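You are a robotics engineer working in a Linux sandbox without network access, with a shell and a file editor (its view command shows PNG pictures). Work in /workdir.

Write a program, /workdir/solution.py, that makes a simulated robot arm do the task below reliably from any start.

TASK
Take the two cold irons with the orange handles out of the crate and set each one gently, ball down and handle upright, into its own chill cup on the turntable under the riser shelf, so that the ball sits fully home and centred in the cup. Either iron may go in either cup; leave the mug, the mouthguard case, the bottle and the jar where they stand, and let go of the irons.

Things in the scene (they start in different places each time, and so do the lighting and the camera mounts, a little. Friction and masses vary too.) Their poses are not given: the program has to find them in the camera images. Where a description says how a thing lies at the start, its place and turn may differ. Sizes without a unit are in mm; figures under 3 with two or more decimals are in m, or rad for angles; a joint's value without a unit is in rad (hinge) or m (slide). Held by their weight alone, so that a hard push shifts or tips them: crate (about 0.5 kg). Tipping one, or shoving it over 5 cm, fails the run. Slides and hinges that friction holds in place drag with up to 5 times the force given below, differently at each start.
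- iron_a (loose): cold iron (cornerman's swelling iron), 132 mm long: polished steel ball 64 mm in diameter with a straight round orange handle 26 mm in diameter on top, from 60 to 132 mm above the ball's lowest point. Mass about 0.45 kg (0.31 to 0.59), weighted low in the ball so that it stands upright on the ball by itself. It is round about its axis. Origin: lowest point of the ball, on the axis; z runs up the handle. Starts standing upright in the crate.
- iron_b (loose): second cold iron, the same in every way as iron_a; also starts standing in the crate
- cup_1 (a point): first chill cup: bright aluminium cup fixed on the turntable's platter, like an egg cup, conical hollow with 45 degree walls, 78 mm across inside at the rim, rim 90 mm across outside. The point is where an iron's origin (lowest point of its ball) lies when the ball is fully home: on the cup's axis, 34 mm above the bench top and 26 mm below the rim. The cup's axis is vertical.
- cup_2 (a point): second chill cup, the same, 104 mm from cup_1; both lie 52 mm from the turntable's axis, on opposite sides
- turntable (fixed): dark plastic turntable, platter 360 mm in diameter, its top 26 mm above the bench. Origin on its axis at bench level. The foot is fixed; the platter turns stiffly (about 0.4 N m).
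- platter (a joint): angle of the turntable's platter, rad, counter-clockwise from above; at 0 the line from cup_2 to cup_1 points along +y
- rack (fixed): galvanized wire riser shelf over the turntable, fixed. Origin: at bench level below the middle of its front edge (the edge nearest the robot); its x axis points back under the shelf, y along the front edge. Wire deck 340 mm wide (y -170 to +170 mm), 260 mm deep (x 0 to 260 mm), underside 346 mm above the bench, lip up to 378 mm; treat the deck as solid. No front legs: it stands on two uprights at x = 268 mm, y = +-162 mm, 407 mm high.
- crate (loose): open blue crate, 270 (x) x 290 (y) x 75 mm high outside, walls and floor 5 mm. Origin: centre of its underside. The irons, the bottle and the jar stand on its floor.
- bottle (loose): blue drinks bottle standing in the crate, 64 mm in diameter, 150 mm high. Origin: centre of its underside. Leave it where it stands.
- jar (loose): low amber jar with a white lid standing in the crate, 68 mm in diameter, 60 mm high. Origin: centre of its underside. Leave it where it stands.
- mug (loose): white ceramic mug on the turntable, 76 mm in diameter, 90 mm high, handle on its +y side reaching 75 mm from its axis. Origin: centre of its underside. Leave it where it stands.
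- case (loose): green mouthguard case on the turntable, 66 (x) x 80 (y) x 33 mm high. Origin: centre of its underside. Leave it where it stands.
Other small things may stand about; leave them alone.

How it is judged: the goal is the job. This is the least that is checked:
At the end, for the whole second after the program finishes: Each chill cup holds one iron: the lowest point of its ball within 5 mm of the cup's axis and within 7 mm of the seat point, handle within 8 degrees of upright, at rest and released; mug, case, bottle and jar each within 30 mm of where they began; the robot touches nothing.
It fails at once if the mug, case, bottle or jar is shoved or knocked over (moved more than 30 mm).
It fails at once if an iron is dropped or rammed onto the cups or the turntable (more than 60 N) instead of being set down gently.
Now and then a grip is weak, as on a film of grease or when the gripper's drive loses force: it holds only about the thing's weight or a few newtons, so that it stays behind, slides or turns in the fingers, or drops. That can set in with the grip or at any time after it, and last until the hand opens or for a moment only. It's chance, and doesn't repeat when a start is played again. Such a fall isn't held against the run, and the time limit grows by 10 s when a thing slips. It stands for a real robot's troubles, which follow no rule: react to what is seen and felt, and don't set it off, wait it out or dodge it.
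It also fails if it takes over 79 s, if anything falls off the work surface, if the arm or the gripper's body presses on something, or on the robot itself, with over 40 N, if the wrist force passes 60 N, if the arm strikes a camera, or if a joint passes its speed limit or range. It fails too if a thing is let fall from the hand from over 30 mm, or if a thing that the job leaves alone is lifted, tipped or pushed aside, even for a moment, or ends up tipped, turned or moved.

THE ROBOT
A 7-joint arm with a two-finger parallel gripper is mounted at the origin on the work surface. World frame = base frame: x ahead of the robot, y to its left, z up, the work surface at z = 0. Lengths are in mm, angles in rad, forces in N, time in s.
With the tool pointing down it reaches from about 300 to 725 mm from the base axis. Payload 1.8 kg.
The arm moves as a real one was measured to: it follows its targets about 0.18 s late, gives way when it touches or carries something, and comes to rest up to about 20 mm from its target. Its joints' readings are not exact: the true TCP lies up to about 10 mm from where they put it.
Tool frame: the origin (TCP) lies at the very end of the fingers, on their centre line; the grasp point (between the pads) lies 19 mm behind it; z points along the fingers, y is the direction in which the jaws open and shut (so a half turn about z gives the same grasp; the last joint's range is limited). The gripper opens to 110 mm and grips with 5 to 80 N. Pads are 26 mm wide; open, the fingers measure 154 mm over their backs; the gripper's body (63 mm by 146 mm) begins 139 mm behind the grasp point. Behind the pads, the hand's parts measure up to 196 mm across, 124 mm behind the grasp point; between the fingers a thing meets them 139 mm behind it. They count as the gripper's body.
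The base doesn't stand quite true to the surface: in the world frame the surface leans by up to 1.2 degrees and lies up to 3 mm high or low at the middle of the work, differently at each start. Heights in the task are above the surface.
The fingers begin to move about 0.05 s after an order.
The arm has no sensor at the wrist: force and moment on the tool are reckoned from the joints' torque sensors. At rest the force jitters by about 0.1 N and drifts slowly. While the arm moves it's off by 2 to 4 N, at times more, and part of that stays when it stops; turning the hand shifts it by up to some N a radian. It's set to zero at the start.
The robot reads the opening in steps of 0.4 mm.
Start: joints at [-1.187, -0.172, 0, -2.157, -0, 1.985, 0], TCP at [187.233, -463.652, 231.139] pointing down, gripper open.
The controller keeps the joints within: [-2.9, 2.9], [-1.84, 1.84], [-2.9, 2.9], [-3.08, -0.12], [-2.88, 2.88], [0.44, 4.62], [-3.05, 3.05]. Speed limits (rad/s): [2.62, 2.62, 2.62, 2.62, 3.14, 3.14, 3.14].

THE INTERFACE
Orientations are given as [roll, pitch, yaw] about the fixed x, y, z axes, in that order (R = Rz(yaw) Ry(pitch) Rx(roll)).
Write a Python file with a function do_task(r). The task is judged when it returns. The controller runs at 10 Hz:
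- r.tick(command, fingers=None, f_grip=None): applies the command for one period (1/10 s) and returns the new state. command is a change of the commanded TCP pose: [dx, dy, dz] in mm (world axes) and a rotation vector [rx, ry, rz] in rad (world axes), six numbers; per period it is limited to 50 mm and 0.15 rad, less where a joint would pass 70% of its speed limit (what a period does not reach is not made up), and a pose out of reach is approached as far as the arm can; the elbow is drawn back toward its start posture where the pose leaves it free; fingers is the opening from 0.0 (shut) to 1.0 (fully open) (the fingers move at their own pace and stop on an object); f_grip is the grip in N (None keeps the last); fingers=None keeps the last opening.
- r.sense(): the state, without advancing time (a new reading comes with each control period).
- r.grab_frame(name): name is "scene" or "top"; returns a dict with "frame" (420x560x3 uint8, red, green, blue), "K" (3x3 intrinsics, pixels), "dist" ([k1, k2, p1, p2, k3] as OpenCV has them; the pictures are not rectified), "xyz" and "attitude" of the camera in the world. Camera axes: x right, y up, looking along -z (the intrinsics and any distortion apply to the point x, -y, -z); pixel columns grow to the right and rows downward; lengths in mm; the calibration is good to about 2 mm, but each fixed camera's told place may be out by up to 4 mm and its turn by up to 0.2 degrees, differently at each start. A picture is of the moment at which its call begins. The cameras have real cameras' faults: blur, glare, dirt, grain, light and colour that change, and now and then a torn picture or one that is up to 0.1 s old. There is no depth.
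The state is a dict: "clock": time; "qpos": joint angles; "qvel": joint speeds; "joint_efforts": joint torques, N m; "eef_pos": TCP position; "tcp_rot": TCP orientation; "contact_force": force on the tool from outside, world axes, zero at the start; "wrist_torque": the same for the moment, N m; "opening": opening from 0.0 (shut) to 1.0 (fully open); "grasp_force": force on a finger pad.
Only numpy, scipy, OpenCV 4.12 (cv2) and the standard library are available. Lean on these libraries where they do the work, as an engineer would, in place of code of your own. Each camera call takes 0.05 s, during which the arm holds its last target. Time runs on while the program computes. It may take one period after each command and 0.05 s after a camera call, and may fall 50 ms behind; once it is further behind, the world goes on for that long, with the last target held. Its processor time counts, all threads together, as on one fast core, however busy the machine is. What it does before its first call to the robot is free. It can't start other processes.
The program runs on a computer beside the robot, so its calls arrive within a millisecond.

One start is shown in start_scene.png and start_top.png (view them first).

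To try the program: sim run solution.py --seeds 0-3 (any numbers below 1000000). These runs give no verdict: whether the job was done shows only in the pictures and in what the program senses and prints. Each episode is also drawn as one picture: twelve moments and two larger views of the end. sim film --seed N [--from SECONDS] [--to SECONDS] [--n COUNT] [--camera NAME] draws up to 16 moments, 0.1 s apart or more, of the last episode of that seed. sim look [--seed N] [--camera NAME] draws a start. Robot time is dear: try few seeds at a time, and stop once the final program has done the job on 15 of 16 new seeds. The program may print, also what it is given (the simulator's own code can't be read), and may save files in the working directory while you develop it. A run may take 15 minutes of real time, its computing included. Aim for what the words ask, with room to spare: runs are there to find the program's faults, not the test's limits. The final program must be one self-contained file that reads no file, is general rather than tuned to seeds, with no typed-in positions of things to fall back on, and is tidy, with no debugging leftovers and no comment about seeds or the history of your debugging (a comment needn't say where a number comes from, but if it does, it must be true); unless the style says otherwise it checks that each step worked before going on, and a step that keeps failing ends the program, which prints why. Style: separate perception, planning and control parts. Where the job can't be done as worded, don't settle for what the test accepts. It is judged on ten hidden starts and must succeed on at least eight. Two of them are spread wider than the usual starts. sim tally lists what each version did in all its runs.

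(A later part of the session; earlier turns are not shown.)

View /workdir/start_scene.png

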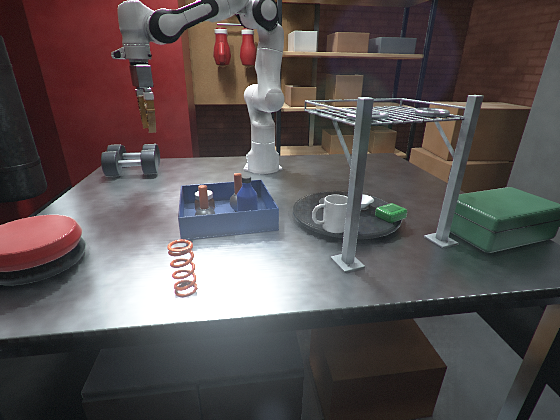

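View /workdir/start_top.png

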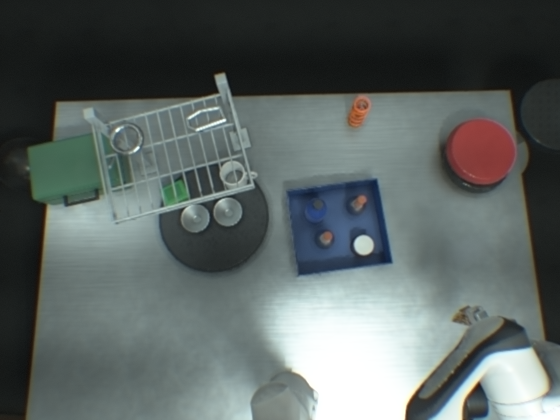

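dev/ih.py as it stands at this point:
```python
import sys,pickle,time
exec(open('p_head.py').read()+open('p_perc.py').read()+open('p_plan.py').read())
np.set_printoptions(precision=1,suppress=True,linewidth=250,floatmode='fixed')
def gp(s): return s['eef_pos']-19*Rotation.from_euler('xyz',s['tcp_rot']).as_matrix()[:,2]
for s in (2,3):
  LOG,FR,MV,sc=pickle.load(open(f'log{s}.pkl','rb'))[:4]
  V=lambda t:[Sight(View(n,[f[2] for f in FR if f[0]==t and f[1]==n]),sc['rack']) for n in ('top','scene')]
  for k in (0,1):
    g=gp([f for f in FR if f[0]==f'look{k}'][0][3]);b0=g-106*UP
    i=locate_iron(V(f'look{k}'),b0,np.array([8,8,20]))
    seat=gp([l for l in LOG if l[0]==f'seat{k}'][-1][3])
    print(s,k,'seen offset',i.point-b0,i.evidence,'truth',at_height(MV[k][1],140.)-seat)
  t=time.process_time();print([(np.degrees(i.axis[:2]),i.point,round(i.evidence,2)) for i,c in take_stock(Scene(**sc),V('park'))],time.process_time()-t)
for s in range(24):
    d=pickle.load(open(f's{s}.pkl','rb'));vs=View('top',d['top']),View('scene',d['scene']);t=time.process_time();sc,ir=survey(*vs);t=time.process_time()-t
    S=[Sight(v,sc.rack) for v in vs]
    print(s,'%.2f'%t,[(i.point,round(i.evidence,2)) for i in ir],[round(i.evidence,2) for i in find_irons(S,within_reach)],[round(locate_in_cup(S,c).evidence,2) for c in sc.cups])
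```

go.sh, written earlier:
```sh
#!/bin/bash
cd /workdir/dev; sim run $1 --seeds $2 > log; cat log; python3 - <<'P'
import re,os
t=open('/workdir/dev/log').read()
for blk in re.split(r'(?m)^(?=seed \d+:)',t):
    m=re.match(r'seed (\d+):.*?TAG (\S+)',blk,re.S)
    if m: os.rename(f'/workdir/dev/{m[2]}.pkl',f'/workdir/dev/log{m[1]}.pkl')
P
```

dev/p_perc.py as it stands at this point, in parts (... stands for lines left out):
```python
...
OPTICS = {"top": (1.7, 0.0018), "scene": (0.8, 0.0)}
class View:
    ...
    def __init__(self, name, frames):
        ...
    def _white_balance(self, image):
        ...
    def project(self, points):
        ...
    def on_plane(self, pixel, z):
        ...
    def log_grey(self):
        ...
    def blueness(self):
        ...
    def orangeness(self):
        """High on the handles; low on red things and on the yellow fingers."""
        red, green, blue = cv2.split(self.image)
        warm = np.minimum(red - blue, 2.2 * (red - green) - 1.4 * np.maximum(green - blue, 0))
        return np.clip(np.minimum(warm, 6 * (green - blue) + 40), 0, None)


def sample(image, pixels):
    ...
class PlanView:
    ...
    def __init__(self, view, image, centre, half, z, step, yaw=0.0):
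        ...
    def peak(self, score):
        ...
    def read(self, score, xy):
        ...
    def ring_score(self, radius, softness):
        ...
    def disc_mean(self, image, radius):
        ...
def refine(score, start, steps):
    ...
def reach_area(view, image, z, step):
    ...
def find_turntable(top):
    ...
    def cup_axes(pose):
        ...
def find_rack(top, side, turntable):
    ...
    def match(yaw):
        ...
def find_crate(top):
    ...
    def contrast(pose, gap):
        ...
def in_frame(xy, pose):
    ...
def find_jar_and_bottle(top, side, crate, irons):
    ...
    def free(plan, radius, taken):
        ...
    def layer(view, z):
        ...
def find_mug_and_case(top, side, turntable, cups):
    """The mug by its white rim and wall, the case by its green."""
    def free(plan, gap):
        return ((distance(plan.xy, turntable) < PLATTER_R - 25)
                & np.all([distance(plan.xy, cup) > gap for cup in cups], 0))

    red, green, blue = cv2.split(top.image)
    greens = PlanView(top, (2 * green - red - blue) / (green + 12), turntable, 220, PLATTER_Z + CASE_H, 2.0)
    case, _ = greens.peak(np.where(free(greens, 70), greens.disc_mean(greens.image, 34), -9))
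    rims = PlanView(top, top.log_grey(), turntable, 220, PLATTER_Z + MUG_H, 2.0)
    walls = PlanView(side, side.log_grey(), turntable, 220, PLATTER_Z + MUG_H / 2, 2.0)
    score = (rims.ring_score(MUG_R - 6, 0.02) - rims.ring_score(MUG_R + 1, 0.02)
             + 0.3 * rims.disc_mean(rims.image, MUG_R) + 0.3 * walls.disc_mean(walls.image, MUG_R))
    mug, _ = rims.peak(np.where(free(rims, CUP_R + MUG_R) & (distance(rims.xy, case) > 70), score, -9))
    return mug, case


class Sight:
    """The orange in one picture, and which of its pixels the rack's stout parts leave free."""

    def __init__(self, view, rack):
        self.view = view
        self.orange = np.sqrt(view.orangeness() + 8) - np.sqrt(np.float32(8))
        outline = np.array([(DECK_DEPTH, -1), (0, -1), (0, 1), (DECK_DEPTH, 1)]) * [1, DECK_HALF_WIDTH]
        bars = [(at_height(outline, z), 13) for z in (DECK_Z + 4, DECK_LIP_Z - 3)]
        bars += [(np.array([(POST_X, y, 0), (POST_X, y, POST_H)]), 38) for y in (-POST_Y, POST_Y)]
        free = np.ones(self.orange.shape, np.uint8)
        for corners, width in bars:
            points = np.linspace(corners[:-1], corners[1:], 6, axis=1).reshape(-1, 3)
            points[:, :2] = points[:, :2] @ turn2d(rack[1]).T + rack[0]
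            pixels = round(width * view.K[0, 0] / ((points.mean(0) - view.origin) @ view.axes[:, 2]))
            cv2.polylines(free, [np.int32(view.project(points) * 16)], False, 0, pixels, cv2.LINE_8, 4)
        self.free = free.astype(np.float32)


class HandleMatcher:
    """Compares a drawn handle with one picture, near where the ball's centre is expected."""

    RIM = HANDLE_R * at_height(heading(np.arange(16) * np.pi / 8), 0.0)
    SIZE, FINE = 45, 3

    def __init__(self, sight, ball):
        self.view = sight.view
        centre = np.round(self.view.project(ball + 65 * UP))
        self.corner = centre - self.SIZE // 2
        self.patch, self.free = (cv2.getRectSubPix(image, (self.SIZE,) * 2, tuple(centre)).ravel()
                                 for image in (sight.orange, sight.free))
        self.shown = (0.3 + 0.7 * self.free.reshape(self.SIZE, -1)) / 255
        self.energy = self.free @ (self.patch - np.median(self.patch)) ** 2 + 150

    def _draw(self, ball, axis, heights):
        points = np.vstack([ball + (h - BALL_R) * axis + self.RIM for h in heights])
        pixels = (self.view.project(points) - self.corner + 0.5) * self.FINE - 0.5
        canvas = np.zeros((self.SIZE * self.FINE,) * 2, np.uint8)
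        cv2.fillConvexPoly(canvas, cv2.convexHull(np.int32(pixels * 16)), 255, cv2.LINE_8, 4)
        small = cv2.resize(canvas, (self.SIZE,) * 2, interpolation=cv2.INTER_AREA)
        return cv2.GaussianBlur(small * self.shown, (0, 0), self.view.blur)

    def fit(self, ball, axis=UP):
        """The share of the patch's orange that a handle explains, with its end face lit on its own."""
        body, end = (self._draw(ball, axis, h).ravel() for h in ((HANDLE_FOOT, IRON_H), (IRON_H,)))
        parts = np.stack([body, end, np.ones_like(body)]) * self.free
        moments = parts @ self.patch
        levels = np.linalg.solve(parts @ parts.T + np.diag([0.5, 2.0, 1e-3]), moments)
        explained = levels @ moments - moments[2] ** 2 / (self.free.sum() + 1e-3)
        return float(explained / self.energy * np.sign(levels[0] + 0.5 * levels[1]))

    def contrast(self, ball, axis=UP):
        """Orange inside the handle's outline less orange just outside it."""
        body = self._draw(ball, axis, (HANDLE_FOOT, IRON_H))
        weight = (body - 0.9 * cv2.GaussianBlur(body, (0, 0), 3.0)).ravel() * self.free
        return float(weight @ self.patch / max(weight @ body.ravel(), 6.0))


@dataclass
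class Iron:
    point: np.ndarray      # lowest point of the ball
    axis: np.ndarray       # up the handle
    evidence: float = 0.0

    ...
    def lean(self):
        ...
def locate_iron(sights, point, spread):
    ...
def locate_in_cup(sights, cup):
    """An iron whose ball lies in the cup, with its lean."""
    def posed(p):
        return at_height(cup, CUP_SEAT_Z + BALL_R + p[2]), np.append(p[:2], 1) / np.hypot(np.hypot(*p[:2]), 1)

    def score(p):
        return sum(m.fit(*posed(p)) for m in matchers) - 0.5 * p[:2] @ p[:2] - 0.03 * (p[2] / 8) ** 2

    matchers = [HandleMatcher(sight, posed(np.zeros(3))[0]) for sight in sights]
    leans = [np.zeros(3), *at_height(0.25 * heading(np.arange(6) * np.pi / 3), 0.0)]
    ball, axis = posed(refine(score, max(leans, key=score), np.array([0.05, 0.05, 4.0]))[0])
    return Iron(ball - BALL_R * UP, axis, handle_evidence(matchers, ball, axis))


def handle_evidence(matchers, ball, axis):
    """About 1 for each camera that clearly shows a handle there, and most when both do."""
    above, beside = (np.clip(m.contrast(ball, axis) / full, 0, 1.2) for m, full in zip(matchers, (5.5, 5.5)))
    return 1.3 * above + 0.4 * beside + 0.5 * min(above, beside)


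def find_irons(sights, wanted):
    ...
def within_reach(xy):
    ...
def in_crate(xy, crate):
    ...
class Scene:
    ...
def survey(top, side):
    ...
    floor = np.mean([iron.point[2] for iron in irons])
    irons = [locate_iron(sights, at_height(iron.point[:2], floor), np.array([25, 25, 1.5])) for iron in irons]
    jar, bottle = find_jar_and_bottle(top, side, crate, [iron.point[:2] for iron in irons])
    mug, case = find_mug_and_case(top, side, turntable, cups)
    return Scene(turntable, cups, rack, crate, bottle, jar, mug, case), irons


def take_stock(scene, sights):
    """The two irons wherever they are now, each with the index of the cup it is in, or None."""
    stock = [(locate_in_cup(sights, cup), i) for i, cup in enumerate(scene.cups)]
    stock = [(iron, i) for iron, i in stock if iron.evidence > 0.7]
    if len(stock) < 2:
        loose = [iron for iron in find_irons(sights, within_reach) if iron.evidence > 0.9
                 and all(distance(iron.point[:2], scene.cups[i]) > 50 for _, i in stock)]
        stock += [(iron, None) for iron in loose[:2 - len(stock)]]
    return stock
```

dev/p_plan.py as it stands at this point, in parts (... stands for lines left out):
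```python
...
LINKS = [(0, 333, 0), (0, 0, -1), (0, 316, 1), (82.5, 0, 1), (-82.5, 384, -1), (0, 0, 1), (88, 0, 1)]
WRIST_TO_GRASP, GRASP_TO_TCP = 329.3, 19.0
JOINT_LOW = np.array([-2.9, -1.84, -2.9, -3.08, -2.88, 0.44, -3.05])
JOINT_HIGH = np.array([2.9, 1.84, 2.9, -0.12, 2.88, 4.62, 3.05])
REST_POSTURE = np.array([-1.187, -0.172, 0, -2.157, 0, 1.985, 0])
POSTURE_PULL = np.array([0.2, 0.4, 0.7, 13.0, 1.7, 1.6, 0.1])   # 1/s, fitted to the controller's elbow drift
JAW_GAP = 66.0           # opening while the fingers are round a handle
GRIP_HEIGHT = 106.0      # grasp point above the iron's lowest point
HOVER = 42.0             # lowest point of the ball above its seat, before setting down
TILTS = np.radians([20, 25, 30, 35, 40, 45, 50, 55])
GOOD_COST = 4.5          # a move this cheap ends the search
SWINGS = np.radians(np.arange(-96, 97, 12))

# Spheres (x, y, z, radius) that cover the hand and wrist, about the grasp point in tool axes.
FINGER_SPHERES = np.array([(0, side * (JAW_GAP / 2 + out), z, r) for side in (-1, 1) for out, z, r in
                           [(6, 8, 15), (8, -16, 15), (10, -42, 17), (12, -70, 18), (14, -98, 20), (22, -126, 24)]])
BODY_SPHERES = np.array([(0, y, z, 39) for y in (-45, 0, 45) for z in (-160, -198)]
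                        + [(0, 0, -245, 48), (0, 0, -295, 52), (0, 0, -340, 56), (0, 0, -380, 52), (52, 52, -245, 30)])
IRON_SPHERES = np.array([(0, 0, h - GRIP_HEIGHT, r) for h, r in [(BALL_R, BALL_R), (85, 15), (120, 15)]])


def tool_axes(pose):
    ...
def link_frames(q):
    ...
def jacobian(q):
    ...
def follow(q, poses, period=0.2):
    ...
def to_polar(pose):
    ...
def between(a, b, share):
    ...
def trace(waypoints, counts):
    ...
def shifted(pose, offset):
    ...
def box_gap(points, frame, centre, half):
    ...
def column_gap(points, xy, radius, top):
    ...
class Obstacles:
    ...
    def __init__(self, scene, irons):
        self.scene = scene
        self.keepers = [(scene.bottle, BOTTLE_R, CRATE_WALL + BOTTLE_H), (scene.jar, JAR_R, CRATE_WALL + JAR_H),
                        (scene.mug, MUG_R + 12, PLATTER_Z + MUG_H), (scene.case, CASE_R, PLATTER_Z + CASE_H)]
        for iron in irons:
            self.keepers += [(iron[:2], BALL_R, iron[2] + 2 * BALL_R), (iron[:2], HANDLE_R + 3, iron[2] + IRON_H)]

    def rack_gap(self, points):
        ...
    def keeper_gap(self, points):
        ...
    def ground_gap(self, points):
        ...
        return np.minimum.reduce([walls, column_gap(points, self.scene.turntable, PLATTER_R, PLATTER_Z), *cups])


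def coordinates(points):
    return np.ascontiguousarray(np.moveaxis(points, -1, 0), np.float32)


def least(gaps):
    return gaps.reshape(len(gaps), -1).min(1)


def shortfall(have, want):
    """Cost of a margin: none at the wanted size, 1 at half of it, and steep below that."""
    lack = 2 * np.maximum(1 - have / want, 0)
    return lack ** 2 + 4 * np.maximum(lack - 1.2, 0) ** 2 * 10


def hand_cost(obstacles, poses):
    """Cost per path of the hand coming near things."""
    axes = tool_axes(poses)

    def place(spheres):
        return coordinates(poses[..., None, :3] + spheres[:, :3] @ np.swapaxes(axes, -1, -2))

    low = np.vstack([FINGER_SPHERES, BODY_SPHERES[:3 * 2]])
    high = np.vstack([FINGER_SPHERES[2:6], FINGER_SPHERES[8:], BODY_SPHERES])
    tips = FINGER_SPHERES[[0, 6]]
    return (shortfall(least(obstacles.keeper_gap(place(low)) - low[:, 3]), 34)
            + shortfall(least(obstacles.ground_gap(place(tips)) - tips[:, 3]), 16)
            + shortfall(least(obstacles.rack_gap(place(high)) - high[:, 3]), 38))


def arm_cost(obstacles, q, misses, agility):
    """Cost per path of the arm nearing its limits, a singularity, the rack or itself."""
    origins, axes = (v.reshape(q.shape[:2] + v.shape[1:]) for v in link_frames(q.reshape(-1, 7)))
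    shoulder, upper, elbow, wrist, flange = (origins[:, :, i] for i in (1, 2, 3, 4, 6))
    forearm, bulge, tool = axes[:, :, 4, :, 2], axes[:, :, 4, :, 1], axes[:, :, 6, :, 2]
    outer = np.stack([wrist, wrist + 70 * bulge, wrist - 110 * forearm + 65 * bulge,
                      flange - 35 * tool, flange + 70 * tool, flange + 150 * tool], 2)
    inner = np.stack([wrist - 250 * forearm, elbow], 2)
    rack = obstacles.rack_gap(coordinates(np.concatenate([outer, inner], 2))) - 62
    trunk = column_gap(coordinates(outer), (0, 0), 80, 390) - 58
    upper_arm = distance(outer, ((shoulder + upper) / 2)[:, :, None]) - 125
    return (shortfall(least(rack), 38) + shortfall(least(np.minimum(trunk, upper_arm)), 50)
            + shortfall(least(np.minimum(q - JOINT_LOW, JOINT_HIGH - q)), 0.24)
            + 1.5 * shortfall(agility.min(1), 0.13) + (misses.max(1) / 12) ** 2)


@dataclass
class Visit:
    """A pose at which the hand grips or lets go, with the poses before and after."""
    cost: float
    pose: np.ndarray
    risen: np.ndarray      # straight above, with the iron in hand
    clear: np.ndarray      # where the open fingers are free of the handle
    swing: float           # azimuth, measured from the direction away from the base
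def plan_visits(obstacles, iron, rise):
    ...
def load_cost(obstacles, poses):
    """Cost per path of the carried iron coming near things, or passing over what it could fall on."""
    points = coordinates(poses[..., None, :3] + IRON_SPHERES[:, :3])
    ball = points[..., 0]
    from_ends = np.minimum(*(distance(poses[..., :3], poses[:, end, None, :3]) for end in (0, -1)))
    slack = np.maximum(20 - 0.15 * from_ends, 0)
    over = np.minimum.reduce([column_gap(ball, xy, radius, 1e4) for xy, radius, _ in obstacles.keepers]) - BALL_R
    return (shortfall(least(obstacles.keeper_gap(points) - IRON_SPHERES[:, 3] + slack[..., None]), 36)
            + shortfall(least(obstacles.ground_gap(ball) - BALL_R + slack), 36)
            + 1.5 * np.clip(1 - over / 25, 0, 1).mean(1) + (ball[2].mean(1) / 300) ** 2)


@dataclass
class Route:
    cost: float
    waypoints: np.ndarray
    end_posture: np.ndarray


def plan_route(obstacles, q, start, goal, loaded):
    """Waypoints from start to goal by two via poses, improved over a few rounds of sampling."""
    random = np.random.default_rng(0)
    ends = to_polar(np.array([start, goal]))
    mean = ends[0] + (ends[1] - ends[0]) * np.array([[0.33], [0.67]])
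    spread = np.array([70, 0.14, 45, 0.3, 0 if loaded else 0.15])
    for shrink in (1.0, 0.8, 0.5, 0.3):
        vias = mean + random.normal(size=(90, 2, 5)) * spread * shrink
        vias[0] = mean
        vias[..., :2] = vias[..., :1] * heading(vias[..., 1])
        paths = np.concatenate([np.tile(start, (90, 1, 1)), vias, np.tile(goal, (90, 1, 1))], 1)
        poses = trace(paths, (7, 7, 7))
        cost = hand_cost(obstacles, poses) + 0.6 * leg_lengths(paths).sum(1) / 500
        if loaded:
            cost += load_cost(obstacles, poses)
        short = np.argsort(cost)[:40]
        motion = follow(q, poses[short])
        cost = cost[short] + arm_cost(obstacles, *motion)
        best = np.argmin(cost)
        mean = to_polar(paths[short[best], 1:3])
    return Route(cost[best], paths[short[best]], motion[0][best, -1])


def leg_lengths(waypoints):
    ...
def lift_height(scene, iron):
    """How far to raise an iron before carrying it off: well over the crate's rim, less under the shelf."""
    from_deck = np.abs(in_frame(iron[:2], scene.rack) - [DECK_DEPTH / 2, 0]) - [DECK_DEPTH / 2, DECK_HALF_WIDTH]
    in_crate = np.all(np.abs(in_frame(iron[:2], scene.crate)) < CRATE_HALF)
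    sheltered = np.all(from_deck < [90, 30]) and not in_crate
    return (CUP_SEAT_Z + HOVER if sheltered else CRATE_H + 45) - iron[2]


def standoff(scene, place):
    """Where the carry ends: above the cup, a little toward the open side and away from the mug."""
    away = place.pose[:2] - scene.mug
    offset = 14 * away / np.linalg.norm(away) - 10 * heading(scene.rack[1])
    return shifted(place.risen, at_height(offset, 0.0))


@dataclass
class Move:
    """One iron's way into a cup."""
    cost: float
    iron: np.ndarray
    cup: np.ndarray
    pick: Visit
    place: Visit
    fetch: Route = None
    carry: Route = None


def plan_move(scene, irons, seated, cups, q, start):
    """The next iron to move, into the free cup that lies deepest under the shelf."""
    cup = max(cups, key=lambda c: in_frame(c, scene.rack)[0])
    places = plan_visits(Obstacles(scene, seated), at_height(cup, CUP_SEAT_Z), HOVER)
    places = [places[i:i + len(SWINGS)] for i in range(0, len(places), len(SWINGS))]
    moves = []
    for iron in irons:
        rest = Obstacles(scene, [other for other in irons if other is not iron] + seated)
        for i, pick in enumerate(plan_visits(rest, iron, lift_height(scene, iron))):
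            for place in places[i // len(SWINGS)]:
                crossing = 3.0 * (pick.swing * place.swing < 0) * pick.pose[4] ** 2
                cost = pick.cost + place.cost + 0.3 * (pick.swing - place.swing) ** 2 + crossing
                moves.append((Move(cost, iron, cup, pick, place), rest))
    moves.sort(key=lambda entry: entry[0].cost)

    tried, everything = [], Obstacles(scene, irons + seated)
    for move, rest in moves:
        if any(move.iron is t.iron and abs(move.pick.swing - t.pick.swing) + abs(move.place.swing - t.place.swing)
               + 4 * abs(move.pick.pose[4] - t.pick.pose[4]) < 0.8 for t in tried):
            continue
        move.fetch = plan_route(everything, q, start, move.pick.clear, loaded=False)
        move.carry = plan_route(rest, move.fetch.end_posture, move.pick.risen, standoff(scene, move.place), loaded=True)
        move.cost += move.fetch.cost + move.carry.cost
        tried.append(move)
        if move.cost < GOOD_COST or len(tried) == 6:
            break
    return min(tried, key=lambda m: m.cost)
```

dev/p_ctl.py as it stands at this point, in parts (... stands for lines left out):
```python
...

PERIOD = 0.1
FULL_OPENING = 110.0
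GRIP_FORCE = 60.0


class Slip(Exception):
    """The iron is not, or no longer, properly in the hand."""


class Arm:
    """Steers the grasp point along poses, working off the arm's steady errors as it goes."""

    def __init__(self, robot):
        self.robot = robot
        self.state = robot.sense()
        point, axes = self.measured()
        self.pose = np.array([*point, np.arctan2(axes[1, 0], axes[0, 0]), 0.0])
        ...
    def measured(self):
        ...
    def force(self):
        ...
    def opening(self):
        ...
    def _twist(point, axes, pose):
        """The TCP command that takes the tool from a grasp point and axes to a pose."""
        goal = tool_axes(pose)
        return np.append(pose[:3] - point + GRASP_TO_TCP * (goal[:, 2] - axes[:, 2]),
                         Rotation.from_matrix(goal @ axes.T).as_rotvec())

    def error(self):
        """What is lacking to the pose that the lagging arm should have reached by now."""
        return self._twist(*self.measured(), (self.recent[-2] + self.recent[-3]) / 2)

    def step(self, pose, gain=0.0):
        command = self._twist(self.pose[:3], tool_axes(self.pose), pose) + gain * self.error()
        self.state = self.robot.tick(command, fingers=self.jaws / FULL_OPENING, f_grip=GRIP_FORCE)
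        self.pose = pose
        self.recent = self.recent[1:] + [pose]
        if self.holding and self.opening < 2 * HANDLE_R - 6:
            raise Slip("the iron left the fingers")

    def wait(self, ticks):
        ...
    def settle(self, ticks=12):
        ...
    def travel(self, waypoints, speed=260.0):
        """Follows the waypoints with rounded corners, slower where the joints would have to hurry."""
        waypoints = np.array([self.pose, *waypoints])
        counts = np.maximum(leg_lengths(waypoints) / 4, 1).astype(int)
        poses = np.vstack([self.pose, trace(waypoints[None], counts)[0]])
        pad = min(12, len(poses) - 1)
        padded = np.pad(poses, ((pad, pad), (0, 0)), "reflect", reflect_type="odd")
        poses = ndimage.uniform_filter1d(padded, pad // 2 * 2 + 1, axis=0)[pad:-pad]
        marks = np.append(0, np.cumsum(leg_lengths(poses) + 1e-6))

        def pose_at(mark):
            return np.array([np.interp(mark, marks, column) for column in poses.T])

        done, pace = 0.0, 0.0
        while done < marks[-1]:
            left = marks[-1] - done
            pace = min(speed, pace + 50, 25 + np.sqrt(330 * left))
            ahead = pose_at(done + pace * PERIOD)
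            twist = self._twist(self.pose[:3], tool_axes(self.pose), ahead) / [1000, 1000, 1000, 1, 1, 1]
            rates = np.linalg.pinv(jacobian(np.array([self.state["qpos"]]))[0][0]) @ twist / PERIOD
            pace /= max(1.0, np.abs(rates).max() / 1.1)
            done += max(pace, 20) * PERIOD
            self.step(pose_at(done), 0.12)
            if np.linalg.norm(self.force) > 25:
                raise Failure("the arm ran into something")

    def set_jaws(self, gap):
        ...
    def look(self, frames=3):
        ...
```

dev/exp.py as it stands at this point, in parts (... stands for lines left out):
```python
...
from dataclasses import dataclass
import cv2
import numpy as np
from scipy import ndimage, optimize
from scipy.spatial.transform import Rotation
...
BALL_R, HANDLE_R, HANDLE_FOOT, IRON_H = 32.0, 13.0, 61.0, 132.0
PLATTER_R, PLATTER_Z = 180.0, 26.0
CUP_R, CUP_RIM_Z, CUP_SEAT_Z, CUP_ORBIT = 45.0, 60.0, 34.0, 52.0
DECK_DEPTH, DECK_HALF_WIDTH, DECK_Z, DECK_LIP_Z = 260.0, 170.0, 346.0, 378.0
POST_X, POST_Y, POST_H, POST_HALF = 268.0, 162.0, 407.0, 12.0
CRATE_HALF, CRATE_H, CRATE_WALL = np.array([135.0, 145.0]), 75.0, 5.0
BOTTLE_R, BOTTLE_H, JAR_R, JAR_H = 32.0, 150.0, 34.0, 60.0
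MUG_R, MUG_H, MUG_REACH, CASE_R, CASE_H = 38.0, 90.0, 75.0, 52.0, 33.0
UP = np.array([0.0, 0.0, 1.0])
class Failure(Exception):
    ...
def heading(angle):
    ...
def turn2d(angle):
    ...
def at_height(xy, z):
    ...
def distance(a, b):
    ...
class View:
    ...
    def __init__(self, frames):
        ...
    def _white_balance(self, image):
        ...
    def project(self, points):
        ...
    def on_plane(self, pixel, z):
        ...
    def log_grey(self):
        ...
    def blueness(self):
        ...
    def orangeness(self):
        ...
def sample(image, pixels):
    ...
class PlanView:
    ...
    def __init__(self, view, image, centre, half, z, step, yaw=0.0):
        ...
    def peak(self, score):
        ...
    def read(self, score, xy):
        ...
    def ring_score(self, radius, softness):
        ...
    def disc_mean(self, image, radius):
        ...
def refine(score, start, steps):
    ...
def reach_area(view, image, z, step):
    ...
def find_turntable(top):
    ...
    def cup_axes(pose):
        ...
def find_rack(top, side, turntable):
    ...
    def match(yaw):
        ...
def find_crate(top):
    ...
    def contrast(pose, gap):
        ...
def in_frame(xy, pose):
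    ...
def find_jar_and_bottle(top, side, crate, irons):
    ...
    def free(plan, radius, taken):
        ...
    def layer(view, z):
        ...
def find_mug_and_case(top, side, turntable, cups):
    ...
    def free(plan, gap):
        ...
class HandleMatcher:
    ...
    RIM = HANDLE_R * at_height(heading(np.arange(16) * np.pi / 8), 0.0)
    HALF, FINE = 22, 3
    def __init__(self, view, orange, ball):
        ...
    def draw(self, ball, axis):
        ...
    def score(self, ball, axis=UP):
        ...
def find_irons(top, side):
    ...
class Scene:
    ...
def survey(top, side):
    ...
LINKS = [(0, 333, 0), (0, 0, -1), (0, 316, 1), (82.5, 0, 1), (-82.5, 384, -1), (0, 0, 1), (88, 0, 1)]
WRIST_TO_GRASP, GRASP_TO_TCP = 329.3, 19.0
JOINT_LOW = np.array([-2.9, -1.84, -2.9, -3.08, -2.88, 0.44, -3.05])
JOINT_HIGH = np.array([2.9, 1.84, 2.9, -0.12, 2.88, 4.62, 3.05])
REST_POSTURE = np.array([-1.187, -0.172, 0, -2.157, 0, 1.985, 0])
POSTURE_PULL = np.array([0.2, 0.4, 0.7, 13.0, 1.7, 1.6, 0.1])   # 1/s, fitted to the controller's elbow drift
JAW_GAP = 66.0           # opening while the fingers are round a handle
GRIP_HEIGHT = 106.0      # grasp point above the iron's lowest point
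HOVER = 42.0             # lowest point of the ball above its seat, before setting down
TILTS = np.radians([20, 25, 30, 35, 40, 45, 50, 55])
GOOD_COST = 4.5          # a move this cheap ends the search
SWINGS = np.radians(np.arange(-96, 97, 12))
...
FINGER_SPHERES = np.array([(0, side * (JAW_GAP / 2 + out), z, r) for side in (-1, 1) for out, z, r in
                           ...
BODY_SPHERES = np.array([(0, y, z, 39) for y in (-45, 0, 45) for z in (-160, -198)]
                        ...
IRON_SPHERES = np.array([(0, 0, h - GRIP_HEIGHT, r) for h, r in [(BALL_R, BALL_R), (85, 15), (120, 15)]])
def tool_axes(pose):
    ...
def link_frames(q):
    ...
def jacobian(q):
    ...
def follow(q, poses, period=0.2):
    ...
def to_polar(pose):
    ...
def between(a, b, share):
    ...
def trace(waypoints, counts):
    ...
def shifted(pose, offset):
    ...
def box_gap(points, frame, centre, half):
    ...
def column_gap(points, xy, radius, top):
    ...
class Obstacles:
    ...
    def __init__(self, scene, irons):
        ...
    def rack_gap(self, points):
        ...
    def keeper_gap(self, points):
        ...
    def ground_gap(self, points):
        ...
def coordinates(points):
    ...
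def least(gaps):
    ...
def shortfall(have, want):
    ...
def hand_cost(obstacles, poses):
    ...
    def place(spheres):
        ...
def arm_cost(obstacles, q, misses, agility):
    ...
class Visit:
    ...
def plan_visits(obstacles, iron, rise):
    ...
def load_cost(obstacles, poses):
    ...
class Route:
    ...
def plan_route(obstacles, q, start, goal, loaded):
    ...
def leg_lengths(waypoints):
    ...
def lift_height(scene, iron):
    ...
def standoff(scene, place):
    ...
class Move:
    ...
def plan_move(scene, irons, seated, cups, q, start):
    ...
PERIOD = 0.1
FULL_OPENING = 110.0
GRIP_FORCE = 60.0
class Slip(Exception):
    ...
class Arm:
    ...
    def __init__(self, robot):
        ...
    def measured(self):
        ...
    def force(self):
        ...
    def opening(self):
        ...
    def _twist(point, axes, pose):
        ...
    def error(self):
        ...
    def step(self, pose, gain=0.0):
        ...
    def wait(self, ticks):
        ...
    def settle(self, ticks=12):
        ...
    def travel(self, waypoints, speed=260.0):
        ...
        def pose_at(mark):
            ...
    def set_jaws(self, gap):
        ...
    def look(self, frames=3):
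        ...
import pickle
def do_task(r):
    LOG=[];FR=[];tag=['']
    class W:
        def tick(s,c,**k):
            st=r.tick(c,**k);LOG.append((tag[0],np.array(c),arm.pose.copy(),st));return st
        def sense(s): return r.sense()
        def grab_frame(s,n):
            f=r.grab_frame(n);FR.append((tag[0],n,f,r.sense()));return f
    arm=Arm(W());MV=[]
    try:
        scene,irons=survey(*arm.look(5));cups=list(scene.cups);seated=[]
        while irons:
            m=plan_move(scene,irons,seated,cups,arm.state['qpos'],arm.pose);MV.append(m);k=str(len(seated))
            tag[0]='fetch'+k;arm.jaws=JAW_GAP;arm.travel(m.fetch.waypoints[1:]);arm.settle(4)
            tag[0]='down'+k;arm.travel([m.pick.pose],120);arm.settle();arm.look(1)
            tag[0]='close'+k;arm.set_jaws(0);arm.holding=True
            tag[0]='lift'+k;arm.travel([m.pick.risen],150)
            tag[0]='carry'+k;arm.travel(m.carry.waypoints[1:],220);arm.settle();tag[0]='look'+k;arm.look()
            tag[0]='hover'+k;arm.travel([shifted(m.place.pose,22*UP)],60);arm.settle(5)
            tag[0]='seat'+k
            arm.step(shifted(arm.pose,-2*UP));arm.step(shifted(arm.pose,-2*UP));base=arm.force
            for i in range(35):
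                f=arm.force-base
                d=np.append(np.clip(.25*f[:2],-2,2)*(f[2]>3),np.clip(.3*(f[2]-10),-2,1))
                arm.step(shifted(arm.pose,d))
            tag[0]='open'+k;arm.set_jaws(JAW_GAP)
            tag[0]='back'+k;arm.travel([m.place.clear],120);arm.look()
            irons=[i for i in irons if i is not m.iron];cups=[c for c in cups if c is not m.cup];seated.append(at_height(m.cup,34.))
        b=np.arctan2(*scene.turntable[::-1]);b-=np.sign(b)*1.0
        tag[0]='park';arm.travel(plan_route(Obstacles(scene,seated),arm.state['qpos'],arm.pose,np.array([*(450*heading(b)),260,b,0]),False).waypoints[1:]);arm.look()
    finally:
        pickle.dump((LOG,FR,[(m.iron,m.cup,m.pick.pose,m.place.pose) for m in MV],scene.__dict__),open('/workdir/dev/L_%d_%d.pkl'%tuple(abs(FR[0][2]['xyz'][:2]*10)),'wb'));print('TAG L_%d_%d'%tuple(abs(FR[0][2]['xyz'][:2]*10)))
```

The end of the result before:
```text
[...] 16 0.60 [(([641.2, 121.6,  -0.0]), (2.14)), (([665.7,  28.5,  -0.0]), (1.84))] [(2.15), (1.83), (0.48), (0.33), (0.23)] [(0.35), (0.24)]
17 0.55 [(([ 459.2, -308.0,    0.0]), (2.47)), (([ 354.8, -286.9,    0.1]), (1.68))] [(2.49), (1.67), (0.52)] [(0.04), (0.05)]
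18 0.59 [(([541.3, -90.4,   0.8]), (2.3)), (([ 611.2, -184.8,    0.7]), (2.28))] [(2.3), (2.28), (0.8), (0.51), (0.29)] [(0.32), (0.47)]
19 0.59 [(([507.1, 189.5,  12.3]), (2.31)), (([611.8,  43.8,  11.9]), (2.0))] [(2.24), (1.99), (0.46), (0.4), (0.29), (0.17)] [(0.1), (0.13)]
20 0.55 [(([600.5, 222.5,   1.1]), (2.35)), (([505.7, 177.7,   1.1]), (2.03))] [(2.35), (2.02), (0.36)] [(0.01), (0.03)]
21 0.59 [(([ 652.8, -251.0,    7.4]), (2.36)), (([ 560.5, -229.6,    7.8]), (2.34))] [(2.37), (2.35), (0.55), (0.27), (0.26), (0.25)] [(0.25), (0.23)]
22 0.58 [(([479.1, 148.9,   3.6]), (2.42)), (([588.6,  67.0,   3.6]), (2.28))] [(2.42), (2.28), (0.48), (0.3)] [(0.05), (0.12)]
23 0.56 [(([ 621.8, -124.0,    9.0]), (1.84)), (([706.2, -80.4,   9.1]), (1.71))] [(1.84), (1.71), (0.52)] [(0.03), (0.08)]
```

```bash
cd /workdir/dev; python3 - <<'E'
s=open('p_perc.py').read()
s=s.replace("        return np.clip(np.minimum(warm, 6 * (green - blue) + 40), 0, None)","        return np.clip(np.minimum(warm, 6 * (green - blue) + 40) - 0.1 * blue, 0, None)")
a=s.index("def take_stock")
s=s[:a]+'''def take_stock(scene, sights):
    """The two irons wherever they are now; fewer if they cannot both be seen."""
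    irons = [locate_in_cup(sights, cup) for cup in scene.cups]
    if min(iron.evidence for iron in irons) < 1.4:
        irons += [iron for iron in find_irons(sights, within_reach)
                  if distance(scene.cups, iron.point[:2]).min() > 45]
    return sorted((iron for iron in irons if iron.evidence > 0.6), key=lambda iron: -iron.evidence)[:2]


'''
s=s.replace('''    evidence: float = 0.0
''','''    evidence: float        # how clearly it was seen
    in_cup: bool = False
''').replace("handle_evidence(matchers, ball, axis))","handle_evidence(matchers, ball, axis), in_cup=True)")
s=s.replace("(5.5, 5.5)","(5.0, 5.2)")
open('p_perc.py','w').write(s)

s=open('p_plan.py').read()
s=s.replace("[(6, 8, 15), (8, -16, 15), (10, -42, 17), (12, -70, 18), (14, -98, 20), (22, -126, 24)]","[(5, 8, 14), (9, -16, 15), (13, -42, 18), (17, -70, 21), (20, -98, 24), (21, -126, 26)]")
a=s.index("def least(");b=s.index("def hand_cost")
s=s[:a]+'''def shortfall(margins, want):
    """Cost per path of margins (n, m, ...): none at the wanted size, about 1 at half of it, then steep."""
    lack = 2 * np.maximum(1 - margins.reshape(*margins.shape[:2], -1).min(2) / want, 0)
    cost = lack ** 2 + 40 * np.maximum(lack - 1.2, 0) ** 2
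    return 0.8 * cost.max(1) + 0.6 * cost.mean(1)


'''+s[b:]
import re
s=s.replace("least(obstacles.keeper_gap(place(low)) - low[:, 3])","obstacles.keeper_gap(place(low)) - low[:, 3]")
s=s.replace("least(obstacles.ground_gap(place(tips)) - tips[:, 3])","obstacles.ground_gap(place(tips)) - tips[:, 3]")
s=s.replace("least(obstacles.rack_gap(place(high)) - high[:, 3])","obstacles.rack_gap(place(high)) - high[:, 3]")
s=s.replace("least(rack)","rack").replace("least(np.minimum(trunk, upper_arm))","np.minimum(trunk, upper_arm)").replace("least(np.minimum(q - JOINT_LOW, JOINT_HIGH - q))","np.minimum(q - JOINT_LOW, JOINT_HIGH - q)").replace("agility.min(1)","agility")
s=s.replace("least(obstacles.keeper_gap(points) - IRON_SPHERES[:, 3] + slack[..., None])","obstacles.keeper_gap(points) - IRON_SPHERES[:, 3] + slack[..., None]").replace("least(obstacles.ground_gap(ball) - BALL_R + slack)","obstacles.ground_gap(ball) - BALL_R + slack")
assert 'least' not in s
s=s.replace('''        vias[0] = mean
''','''        vias[0] = mean
        vias[..., 2] = np.maximum(vias[..., 2], min(start[2], goal[2]))
''')
s=s.replace("MUG_R + 12","MUG_R + 6")
s=s.replace('''    in_crate = np.all(np.abs(in_frame(iron[:2], scene.crate)) < CRATE_HALF)
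    sheltered = np.all(from_deck < [90, 30]) and not in_crate''','''    sheltered = np.all(from_deck < [90, 30]) and not in_crate(iron[:2], scene.crate)''')
s=s.replace('''        for iron in irons:
            self.keepers += [(iron[:2], BALL_R, iron[2] + 2 * BALL_R), (iron[:2], HANDLE_R + 3, iron[2] + IRON_H)]''','''        for *xy, z in (iron.point for iron in irons):
            self.keepers += [(xy, BALL_R, z + 2 * BALL_R), (xy, HANDLE_R + 3, z + IRON_H)]''')
s=s.replace("plan_visits(rest, iron, lift_height(scene, iron))","plan_visits(rest, iron.point, lift_height(scene, iron.point))")
s=s.replace("    iron: np.ndarray\n    cup","    iron: Iron\n    cup").replace("def plan_move(scene, irons, seated, cups, q, start):","def plan_move(scene, irons, others, cups, q, start):").replace("Obstacles(scene, seated)","Obstacles(scene, others)").replace("] + seated)","] + others)").replace("irons + seated","irons + others")
s=s.replace('''    """The next iron to move, into the free cup that lies deepest under the shelf."""''','''    """Which of the irons to move next, and how, into the one of the cups that lies deepest under the shelf."""''')
s+='''def plan_parking(scene, irons, q, start):
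    """A route to either side of the bench, where the arm hides nothing from the cameras."""
    goals = [np.array([*(PARK_REACH * heading(b)), PARK_HEIGHT, b, 0]) for b in (-PARK_BEARING, PARK_BEARING)]
    return min((plan_route(Obstacles(scene, irons), q, start, goal, loaded=False) for goal in goals),
               key=lambda route: route.cost)


def split_route(waypoints, last_stretch):
    """A route cut in two where the last stretch of the given length begins."""
    poses = trace(waypoints[None], [15] * (len(waypoints) - 1))[0]
    far = np.nonzero(distance(poses[:, :2], poses[-1, :2]) > last_stretch)[0]
    cut = far[-1] if len(far) else 0
    return poses[:cut + 1], poses[cut + 1:]


'''
s=s.replace("GOOD_COST =","PARK_REACH, PARK_HEIGHT, PARK_BEARING = 470.0, 260.0, 1.15\nGOOD_COST =")
s=s.replace("@dataclass\nclass Visit","@dataclass\nclass Visit")
open('p_plan.py','w').write(s)
s=open('p_perc.py').read().replace("@dataclass\nclass Iron","@dataclass(eq=False)\nclass Iron");open('p_perc.py','w').write(s)
E
cat > p_ctl.py <<'E'
# --------------------------------------------------------------------- control

PERIOD = 0.1
TIME_LIMIT, SLIP_ALLOWANCE = 79.0, 10.0
FULL_OPENING, RELEASE_GAP = 110.0, 54.0
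GRIP_FORCE, WEAK_GRIP = 70.0, 30.0
IRON_WEIGHT = 4.4
SEATING_PUSH = 10.0      # support from the cup, the iron's weight included
GOOD_LEAN, ALLOWED_LEAN = np.radians(5.5), np.radians(8)


class Mishap(Exception):
    """A step went wrong in a way that calls for a fresh look and another try."""


class Slip(Mishap):
    """The iron is not, or no longer, properly in the hand."""


class Bump(Mishap):
    """The hand or the iron met something on the way."""


class Arm:
    """Steers the grasp point along poses, working off the arm's steady errors as it goes."""

    def __init__(self, robot):
        self.robot = robot
        self.state = robot.sense()
        point, axes = self.measured()
        self.pose = np.array([*point, np.arctan2(axes[1, 0], axes[0, 0]), 0.0])
        self.recent = [self.pose] * 8
        self.jaws, self.holding = FULL_OPENING, False

    def measured(self):
        axes = Rotation.from_euler("xyz", self.state["tcp_rot"]).as_matrix()
        return self.state["eef_pos"] - GRASP_TO_TCP * axes[:, 2], axes

    @property
    def point(self):
        return self.measured()[0]

    @property
    def posture(self):
        return np.asarray(self.state["qpos"], float)

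    @property
    def force(self):
        return np.asarray(self.state["contact_force"], float)

    @property
    def opening(self):
        return self.state["opening"] * FULL_OPENING

    @staticmethod
    def _twist(point, axes, pose):
        """The TCP command that takes the tool from a grasp point and axes to a pose."""
        goal = tool_axes(pose)
        return np.append(pose[:3] - point + GRASP_TO_TCP * (goal[:, 2] - axes[:, 2]),
                         Rotation.from_matrix(goal @ axes.T).as_rotvec())

    def error(self):
        """What is lacking to the pose that the lagging arm should have reached by now."""
        return self._twist(*self.measured(), (self.recent[-2] + self.recent[-3]) / 2)

    def step(self, pose, gain=0.0):
        command = self._twist(self.pose[:3], tool_axes(self.pose), pose) + gain * self.error()
        self.state = self.robot.tick(command, fingers=self.jaws / FULL_OPENING, f_grip=GRIP_FORCE)
        self.pose = pose
        self.recent = self.recent[1:] + [pose]
        if self.holding and self.opening < HANDLE_R:
            self.holding = False
            raise Slip("the iron left the fingers")

    def mean_force(self, ticks):
        readings = []
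        for _ in range(ticks):
            self.step(self.pose)
            readings.append(self.force)
        return np.mean(readings, 0)

    def settle(self, ticks, tolerance=2.0):
        for tick in range(ticks):
            self.step(self.pose, 0.22)
            error = self.error()
            if tick >= 2 and np.linalg.norm(error[:3]) < tolerance and np.linalg.norm(error[3:]) < 0.015:
                break

    def travel(self, waypoints, speed, force_limit=20.0):
        """Follows the waypoints with rounded corners, slower where the joints would have to hurry."""
        waypoints = np.array([self.pose, *waypoints])
        counts = np.maximum(leg_lengths(waypoints) / 4, 1).astype(int)
        poses = np.vstack([self.pose, trace(waypoints[None], counts)[0]])
        pad = min(12, len(poses) - 1)
        padded = np.pad(poses, ((pad, pad), (0, 0)), "reflect", reflect_type="odd")
        poses = ndimage.uniform_filter1d(padded, pad // 2 * 2 + 1, axis=0)[pad:-pad]
        marks = np.append(0, np.cumsum(leg_lengths(poses) + 1e-6))

        def pose_at(mark):
            return np.array([np.interp(mark, marks, column) for column in poses.T])

        done, pace, resting_force = 0.0, 0.0, self.force
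        while done < marks[-1]:
            pace = min(speed, pace + 45, 20 + np.sqrt(300 * (marks[-1] - done)))
            twist = self._twist(self.pose[:3], tool_axes(self.pose), pose_at(done + pace * PERIOD))
            rates = np.linalg.pinv(jacobian(self.posture[None])[0][0]) @ (twist / [1e3, 1e3, 1e3, 1, 1, 1]) / PERIOD
            pace /= max(1.0, np.abs(rates).max() / 1.1)
            done += max(pace, 20) * PERIOD
            self.step(pose_at(done), 0.12)
            if distance(self.force, resting_force) > force_limit:
                for pose in self.recent[-2::-1]:
                    self.step(pose)
                raise Bump("the hand ran into something")

    def set_jaws(self, gap):
        self.jaws, self.holding = gap, False
        for tick in range(20):
            before = self.opening
            self.step(self.pose)
            if tick >= 2 and abs(self.opening - before) < 0.5:
                break

    def look(self, frames=3):
        views = [View(name, [self.robot.grab_frame(name) for _ in range(frames)]) for name in ("top", "scene")]
        self.state = self.robot.sense()
        return views

    def comply(self, hanging, push, nudge=(0.0, 0.0)):
        """One period of yielding toward a support force, reckoned from the force with the iron hanging free."""
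        felt = self.force - hanging
        sideways = np.clip(0.35 * felt[:2], -1.5, 1.5) * (felt[2] > 2.5)
        self.step(shifted(self.pose, np.append(sideways + nudge, np.clip(0.35 * (felt[2] - push), -2.5, 2.5))))
        return felt

    def lower_until_stopped(self, hanging, lowest):
        """Lowers the iron until it is borne and sinks no further; False if the hand gets to lowest first."""
        heights = []
        for _ in range(60):
            felt = self.comply(hanging, SEATING_PUSH)
            heights.append(self.point[2])
            if heights[-1] < lowest:
                return False
            if felt[2] > SEATING_PUSH - 2.5 and len(heights) > 3 and heights[-4] - heights[-1] < 0.5:
                return True
        return False

    def stir(self, hanging):
        """Leans on the ball all round, so that it slides off any wall it rests on. Returns how far it sank."""
        height = self.point[2]
        loop = 5.0 * heading(np.linspace(0, 2 * np.pi, 13)) * np.array([0, 0.7, *[1] * 9, 0.7, 0])[:, None]
        for nudge in np.diff(loop, axis=0):
            self.comply(hanging, SEATING_PUSH, nudge)
        return height - self.point[2]

    def release(self, hanging):
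        """Takes the strain out of the arm, so that it does not spring, and opens the hand."""
        for tick in range(12):
            felt = self.comply(hanging, IRON_WEIGHT)
            if tick >= 3 and distance(felt, IRON_WEIGHT * UP) < 1.3:
                break
        self.set_jaws(RELEASE_GAP)
        here = np.append(self.point, self.pose[3:])
        self.pose, self.recent = here, [here] * len(self.recent)


class Job:
    """Moves irons until a look from the side of the bench finds both upright in the cups."""

    ROUNDS = 5
    MOVE_TIME = 20.0

    def __init__(self, robot):
        self.arm = Arm(robot)
        self.deadline = TIME_LIMIT
        self.scene, self.irons = None, []

    def run(self):
        self.scene, self.irons = self.first_look()
        for _ in range(self.ROUNDS):
            try:
                while not all(self.is_home(iron) for iron in self.irons):
                    self.move_next()
            except Mishap as mishap:
                print(f"{self.arm.state['clock']:.1f} s: {mishap}; looking again")
                self.deadline += SLIP_ALLOWANCE * isinstance(mishap, Slip)
                if self.arm.holding:
                    raise Failure(f"{mishap} while carrying an iron")
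            self.inspect()
            if all(self.is_home(iron) for iron in self.irons):
                leans = " and ".join(f"{np.degrees(iron.lean):.1f}" for iron in self.irons)
                print(f"both irons stand in the cups, seen to lean {leans} degrees")
                return
        raise Failure(f"the irons are still not both home after {self.ROUNDS} rounds")

    def first_look(self):
        for _ in range(2):
            try:
                return survey(*self.arm.look(5))
            except Failure as failure:
                print(f"{failure}; looking again")
        return survey(*self.arm.look(9))

    def time_left(self):
        return self.deadline - self.arm.state["clock"]

    def is_home(self, iron):
        return iron.in_cup and iron.lean < (GOOD_LEAN if self.time_left() > self.MOVE_TIME else ALLOWED_LEAN)

    def sights(self):
        return [Sight(view, self.scene.rack) for view in self.arm.look()]

    def move_next(self):
        arm, scene = self.arm, self.scene
        leaning = [iron for iron in self.irons if iron.in_cup and not self.is_home(iron)]
        movers = leaning[:1] or [iron for iron in self.irons if not iron.in_cup]
        others = [iron for iron in self.irons if iron not in movers]
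        cups = [movers[0].point[:2]] if leaning else [
            cup for cup in scene.cups if all(distance(cup, iron.point[:2]) > CUP_R for iron in others)]
        move = plan_move(scene, movers, others, cups, arm.posture, arm.pose)
        if move.cost > HOPELESS_COST:
            raise Failure("there is no clear way to bring an iron to its cup")
        self.irons.remove(move.iron)
        rest = Obstacles(scene, self.irons)
        self.pick(move)
        if np.abs(arm.posture - move.fetch.end_posture).max() > 0.35:
            move.carry = plan_route(rest, arm.posture, arm.pose, move.carry.waypoints[-1], loaded=True)
        self.seat(move, self.carry(move))
        self.irons.append(Iron(at_height(move.cup, CUP_SEAT_Z), UP, move.iron.evidence, in_cup=True))

    def pick(self, move):
        """Grips the handle and lifts the iron; a leaning one comes upright on the way."""
        arm, pick = self.arm, move.pick
        lean, ahead = move.iron.axis[:2], heading(pick.pose[3])
        lever = GRIP_HEIGHT - BALL_R
        around = shifted(pick.pose, at_height(lever * lean + 2 * ahead, 0.0)) - [0, 0, 0, 0, lean @ ahead]
        square = shifted(around, at_height(lever * (lean @ ahead * ahead - lean), 0.0))
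        arm.jaws = JAW_GAP
        arm.travel(move.fetch.waypoints[1:], 300)
        arm.settle(4, 4.0)
        try:
            arm.travel([around], 110, force_limit=9)
            if move.iron.in_cup:
                arm.travel([square], 40, force_limit=9)
        except Bump:
            arm.travel([pick.clear], 110)
            raise
        arm.settle(9)
        for _ in range(3):
            arm.set_jaws(0)
            gripped = HANDLE_R < arm.opening < 2 * HANDLE_R + 5
            if not gripped or arm.state["grasp_force"] > WEAK_GRIP:
                break
            arm.set_jaws(JAW_GAP)
        else:
            gripped = False
        if not gripped:
            arm.set_jaws(JAW_GAP)
            arm.travel([pick.clear], 110)
            raise Mishap("the fingers got no firm hold of the handle")
        arm.holding = True
        arm.travel([pick.risen], 140)
        arm.settle(3)
        sag = -self.held_offset()[2]
        if sag > 15 or arm.state["grasp_force"] < WEAK_GRIP:
            self.put_back(pick, max(sag, 0))
            raise Slip("the grip gave way, so the iron was put back")

    def put_back(self, pick, sag):
        arm = self.arm
        arm.travel([shifted(pick.pose, (sag + 15) * UP)], 110)
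        hanging = arm.mean_force(3)
        arm.lower_until_stopped(hanging, pick.pose[2] - 8)
        arm.release(hanging)
        arm.travel([pick.clear], 110)

    def held_offset(self):
        """Where the held iron is seen, less where the joint readings put it; zero if it is hidden."""
        sights = self.sights()
        expected = self.arm.point - GRIP_HEIGHT * UP
        seen = [locate_iron(sights, expected - sag * UP, np.array([8, 8, 25])) for sag in (0, 25)]
        iron = seen[1] if seen[1].evidence > seen[0].evidence + 0.15 else seen[0]
        if iron.evidence < 0.4:
            return np.zeros(3)
        return np.clip((iron.point - expected) * [0.8, 0.8, 1], [-12, -12, -45], [12, 12, 10])

    def carry(self, move):
        """Brings the iron above its cup, checking on the way how it hangs. Returns that offset."""
        arm = self.arm
        outside, inside = split_route(move.carry.waypoints, 105)
        arm.travel(outside, 230)
        for _ in range(3):
            arm.settle(3)
            offset = self.held_offset()
            try:
                arm.travel(shifted(inside, -offset), 110, force_limit=7)
                return offset
            except Bump:
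                arm.travel(outside[-1:], 110)
        raise Failure("the way to the cup is blocked")

    def seat(self, move, offset):
        """Sets the ball into the cup by feel, lets go and draws the fingers back."""
        arm = self.arm
        away = move.cup - self.scene.mug
        caution = np.clip((110 - np.linalg.norm(away)) / 6, 0, 4) * away / np.linalg.norm(away)
        home = shifted(move.place.pose, -offset)
        arm.travel([shifted(home, at_height(caution, 24.0))], 60)
        arm.settle(5)
        hanging = arm.mean_force(3)
        if arm.lower_until_stopped(hanging, home[2] - 16):
            for _ in range(3):
                if arm.stir(hanging) < 1.0 or arm.point[2] < home[2] - 16:
                    break
        arm.release(hanging)
        arm.travel([shifted(arm.pose, move.place.clear[:3] - move.place.pose[:3])], 110)

    def inspect(self):
        """Parks the arm and finds both irons, once they have stopped rocking."""
        arm = self.arm
        below_hand = [Iron(at_height(arm.point[:2], PLATTER_Z), UP, 0.0)] * (len(self.irons) < 2)
        route = plan_parking(self.scene, self.irons + below_hand, arm.posture, arm.pose)
        arm.travel(route.waypoints[1:], 340)
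        arm.jaws = JAW_GAP
        before = []
        for _ in range(12):
            arm.step(arm.pose)
            self.irons = take_stock(self.scene, self.sights())
            tips = [iron.point + IRON_H * iron.axis for iron in self.irons]
            if len(tips) == 2 and (all(self.is_home(iron) for iron in self.irons)
                                   or before and all(distance(before, tip).min() < 3 for tip in tips)):
                return
            before = tips
        if len(self.irons) < 2:
            raise Failure("an iron is nowhere to be seen within reach")


def do_task(r):
    try:
        Job(r).run()
    except (Failure, Mishap) as failure:
        print(f"giving up: {failure}")
E
sed -i 's/^GOOD_COST = 4.5 .*/GOOD_COST, HOPELESS_COST = 4.5, 400.0   # a move this cheap ends the search; one this dear is not tried/' p_plan.py
cat > wrap.py <<'E'


import pickle, sys
_do=do_task
LOG=[];FR=[];MV=[];J=[];CNT={}
def _tag():
    f=sys._getframe();n=[]
    while f:
        if f.f_code.co_name in('pick','carry','seat','inspect','put_back','first_look','stir','release','lower_until_stopped','held_offset','set_jaws','settle'): n.append(f.f_code.co_name[:7])
        f=f.f_back
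    return str(len(MV))+'.'.join(n[::-1])
_pm=plan_move
def plan_move(*a):
    m=_pm(*a);MV.append(m);print('%.1f move T%.0f sw %.0f %.0f cost %.1f (%.1f %.1f %.1f %.1f)'%(J[0].arm.state['clock'],*np.degrees([m.pick.pose[4],m.pick.swing,m.place.swing]),m.cost,m.pick.cost,m.place.cost,m.fetch.cost,m.carry.cost),np.round(m.iron.point),np.round(m.cup));return m
_ho=Job.held_offset
def ho(s):
    o=_ho(s);print('   offset',np.round(o,1));return o
ho.__code__=ho.__code__;Job.held_offset=ho
_st=Arm.stir
def st(s,h):
    o=_st(s,h);print('   stir %.1f at'%o,np.round(s.point-MV[-1].place.pose[:3],1));return o
Arm.stir=st
_ts=take_stock
def take_stock(*a):
    o=_ts(*a);print('   %.1f stock'%J[0].arm.state['clock'],[(np.round(i.point).tolist(),np.round(np.degrees(i.axis[:2]),1).tolist(),round(float(i.evidence),2),i.in_cup) for i in o]);return o
_in=Job.__init__
def ini(s,r): J.append(s);_in(s,r)
Job.__init__=ini
def do_task(r):
    class W:
        def tick(s,c,**k):
            st=r.tick(c,**k);LOG.append((_tag(),np.array(c),J[0].arm.pose.copy(),st));return st
        def sense(s): return r.sense()
        def grab_frame(s,n):
            f=r.grab_frame(n);FR.append((_tag(),n,f,r.sense()));return f
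    try: _do(W())
    finally:
        t='L_%d_%d'%tuple(abs(FR[0][2]['xyz'][:2]*10))
        pickle.dump((LOG,FR,[(m.iron.point,m.cup,m.pick.pose,m.place.pose) for m in MV],J[0].scene.__dict__),open('/workdir/dev/'+t+'.pkl','wb'));print('TAG',t)
E
cat > mk.sh <<'E'
cd /workdir/dev; cat p_head.py p_perc.py p_plan.py p_ctl.py > ../solution.py; cat ../solution.py wrap.py $1 > exp.py
E
cat > inj1.py <<'E'
_rel=Arm.release
def rel(s,h):
    if len(MV)==1:
        p0=s.pose.copy();a=heading(p0[3])
        for u in np.linspace(0,-.22,12):
            s.step(shifted(p0,at_height(74*np.sin(u)*a,74*(np.cos(u)-1)))-[0,0,0,0,u])
    _rel(s,h)
Arm.release=rel
E
python3 ih.py | sed 's/array//g;s/np.float64//g' | awk '{print $NF,$(NF-1)}' | tr '\n' ' '; sh mk.sh; ./go.sh exp.py 5; sh mk.sh inj1.py; ./go.sh exp.py 4
```

```text
-9.1] -6.0 -10.1] -2.3 seed 5: ran (48.53 s, 2.33 s of it while the program computed)
  peaks (forces smoothed over 0.04 s; joint_speed as a share of its limit): {'wrist_N': 8.13, 'joint_speed': 0.44}
  printed:
    0.5 move T45 sw 48 36 cost 9.5 (2.4 3.6 1.3 2.1) [568. 159.   4.] [ 549. -340.]
       offset [-1.   1.1  3.2]
       offset [-4.1  2.9  6.3]
       stir 0.2 at [  3.9  -6.1 -11.6]
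    24.0 move T25 sw 24 36 cost 2.9 (0.2 0.5 0.7 1.5) [560.  61.   4.] [ 466. -277.]
       offset [-5.   4.7  2.8]
       offset [-5.2  5.2  3.5]
       stir 0.2 at [ 1.2 -8.1 -7.9]
       47.2 stock [([466.0, -277.0, 33.0], [-1.3, -1.0], 2.48, True), ([549.0, -340.0, 32.0], [-2.6, -0.7], 2.1, True)]
    both irons stand in the cups, seen to lean 1.6 and 2.7 degrees
    TAG L_3260_269
seed 5 drawn, picture: /workdir/dev/pics/film_30_5.png
1 run
seed 4: ran (83.57 s, 2.47 s of it while the program computed)
  peaks (forces smoothed over 0.04 s; joint_speed as a share of its limit): {'wrist_N': 8.74, 'joint_speed': 0.68}
  printed:
    0.5 move T50 sw 48 24 cost 2.5 (0.5 0.5 0.8 0.8) [ 457. -247.   12.] [655. 106.]
       offset [-1.1  2.9 10. ]
       offset [-3.   5.7 -8.3]
       stir 0.8 at [ 4.7 -1.3  2.1]
    21.1 move T40 sw -48 -36 cost 4.2 (0.3 0.3 2.1 1.4) [ 553. -314.   12.] [668. 209.]
       offset [-2.2  1.4 -5.3]
       offset [-4.1  0.6  2.2]
       stir 0.1 at [ 2.9 -1.4  4.1]
       47.2 stock [([668.0, 209.0, 37.0], [0.1, 0.2], 2.49, True), ([655.0, 106.0, 39.0], [-11.3, -5.0], 2.48, True)]
       47.7 stock [([668.0, 209.0, 38.0], [0.3, -0.0], 2.51, True), ([655.0, 106.0, 39.0], [-11.3, -4.8], 2.5, True)]
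    47.7 move T55 sw 24 24 cost 4.3 (0.5 0.5 2.9 0.4) [655. 106.  39.] [655. 106.]
       offset [-5.6  1.8 -5. ]
       offset [-5.3  1.8 -4.2]
    58.0 s: the iron left the fingers; looking again
       61.8 stock [([655.0, 106.0, 42.0], [-12.6, 0.4], 2.28, True), ([668.0, 209.0, 37.0], [-0.3, 0.1], 2.24, True)]
       62.3 stock [([655.0, 106.0, 42.0], [-12.6, 0.4], 2.25, True), ([668.0, 209.0, 37.0], [-0.3, 0.3], 2.22, True)]
    62.3 move T55 sw 24 24 cost 2.5 (0.5 0.5 1.0 0.5) [655. 106.  42.] [655. 106.]
       offset [-5.7  1.1 -8.5]
       offset [-5.2  0.5 -8.4]
       stir 0.9 at [ 2.7  1.4 12.1]
       82.1 stock [([668.0, 209.0, 38.0], [-0.4, 0.1], 2.25, True), ([655.0, 106.0, 37.0], [-5.1, 1.1], 2.21, True)]
    both irons stand in the cups, seen to lean 0.4 and 5.2 degrees
    TAG L_3537_95
seed 4 drawn, picture: /workdir/dev/pics/film_31_4.png
1 run
Traceback (most recent call last):
  File "/workdir/dev/ih.py", line 13, in <module>
    t=time.process_time();print([(np.degrees(i.axis[:2]),i.point,round(i.evidence,2)) for i,c in take_stock(Scene(**sc),V('park'))],time.process_time()-t)
                                                                                          ^^^
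TypeError: cannot unpack non-iterable Iron object
```

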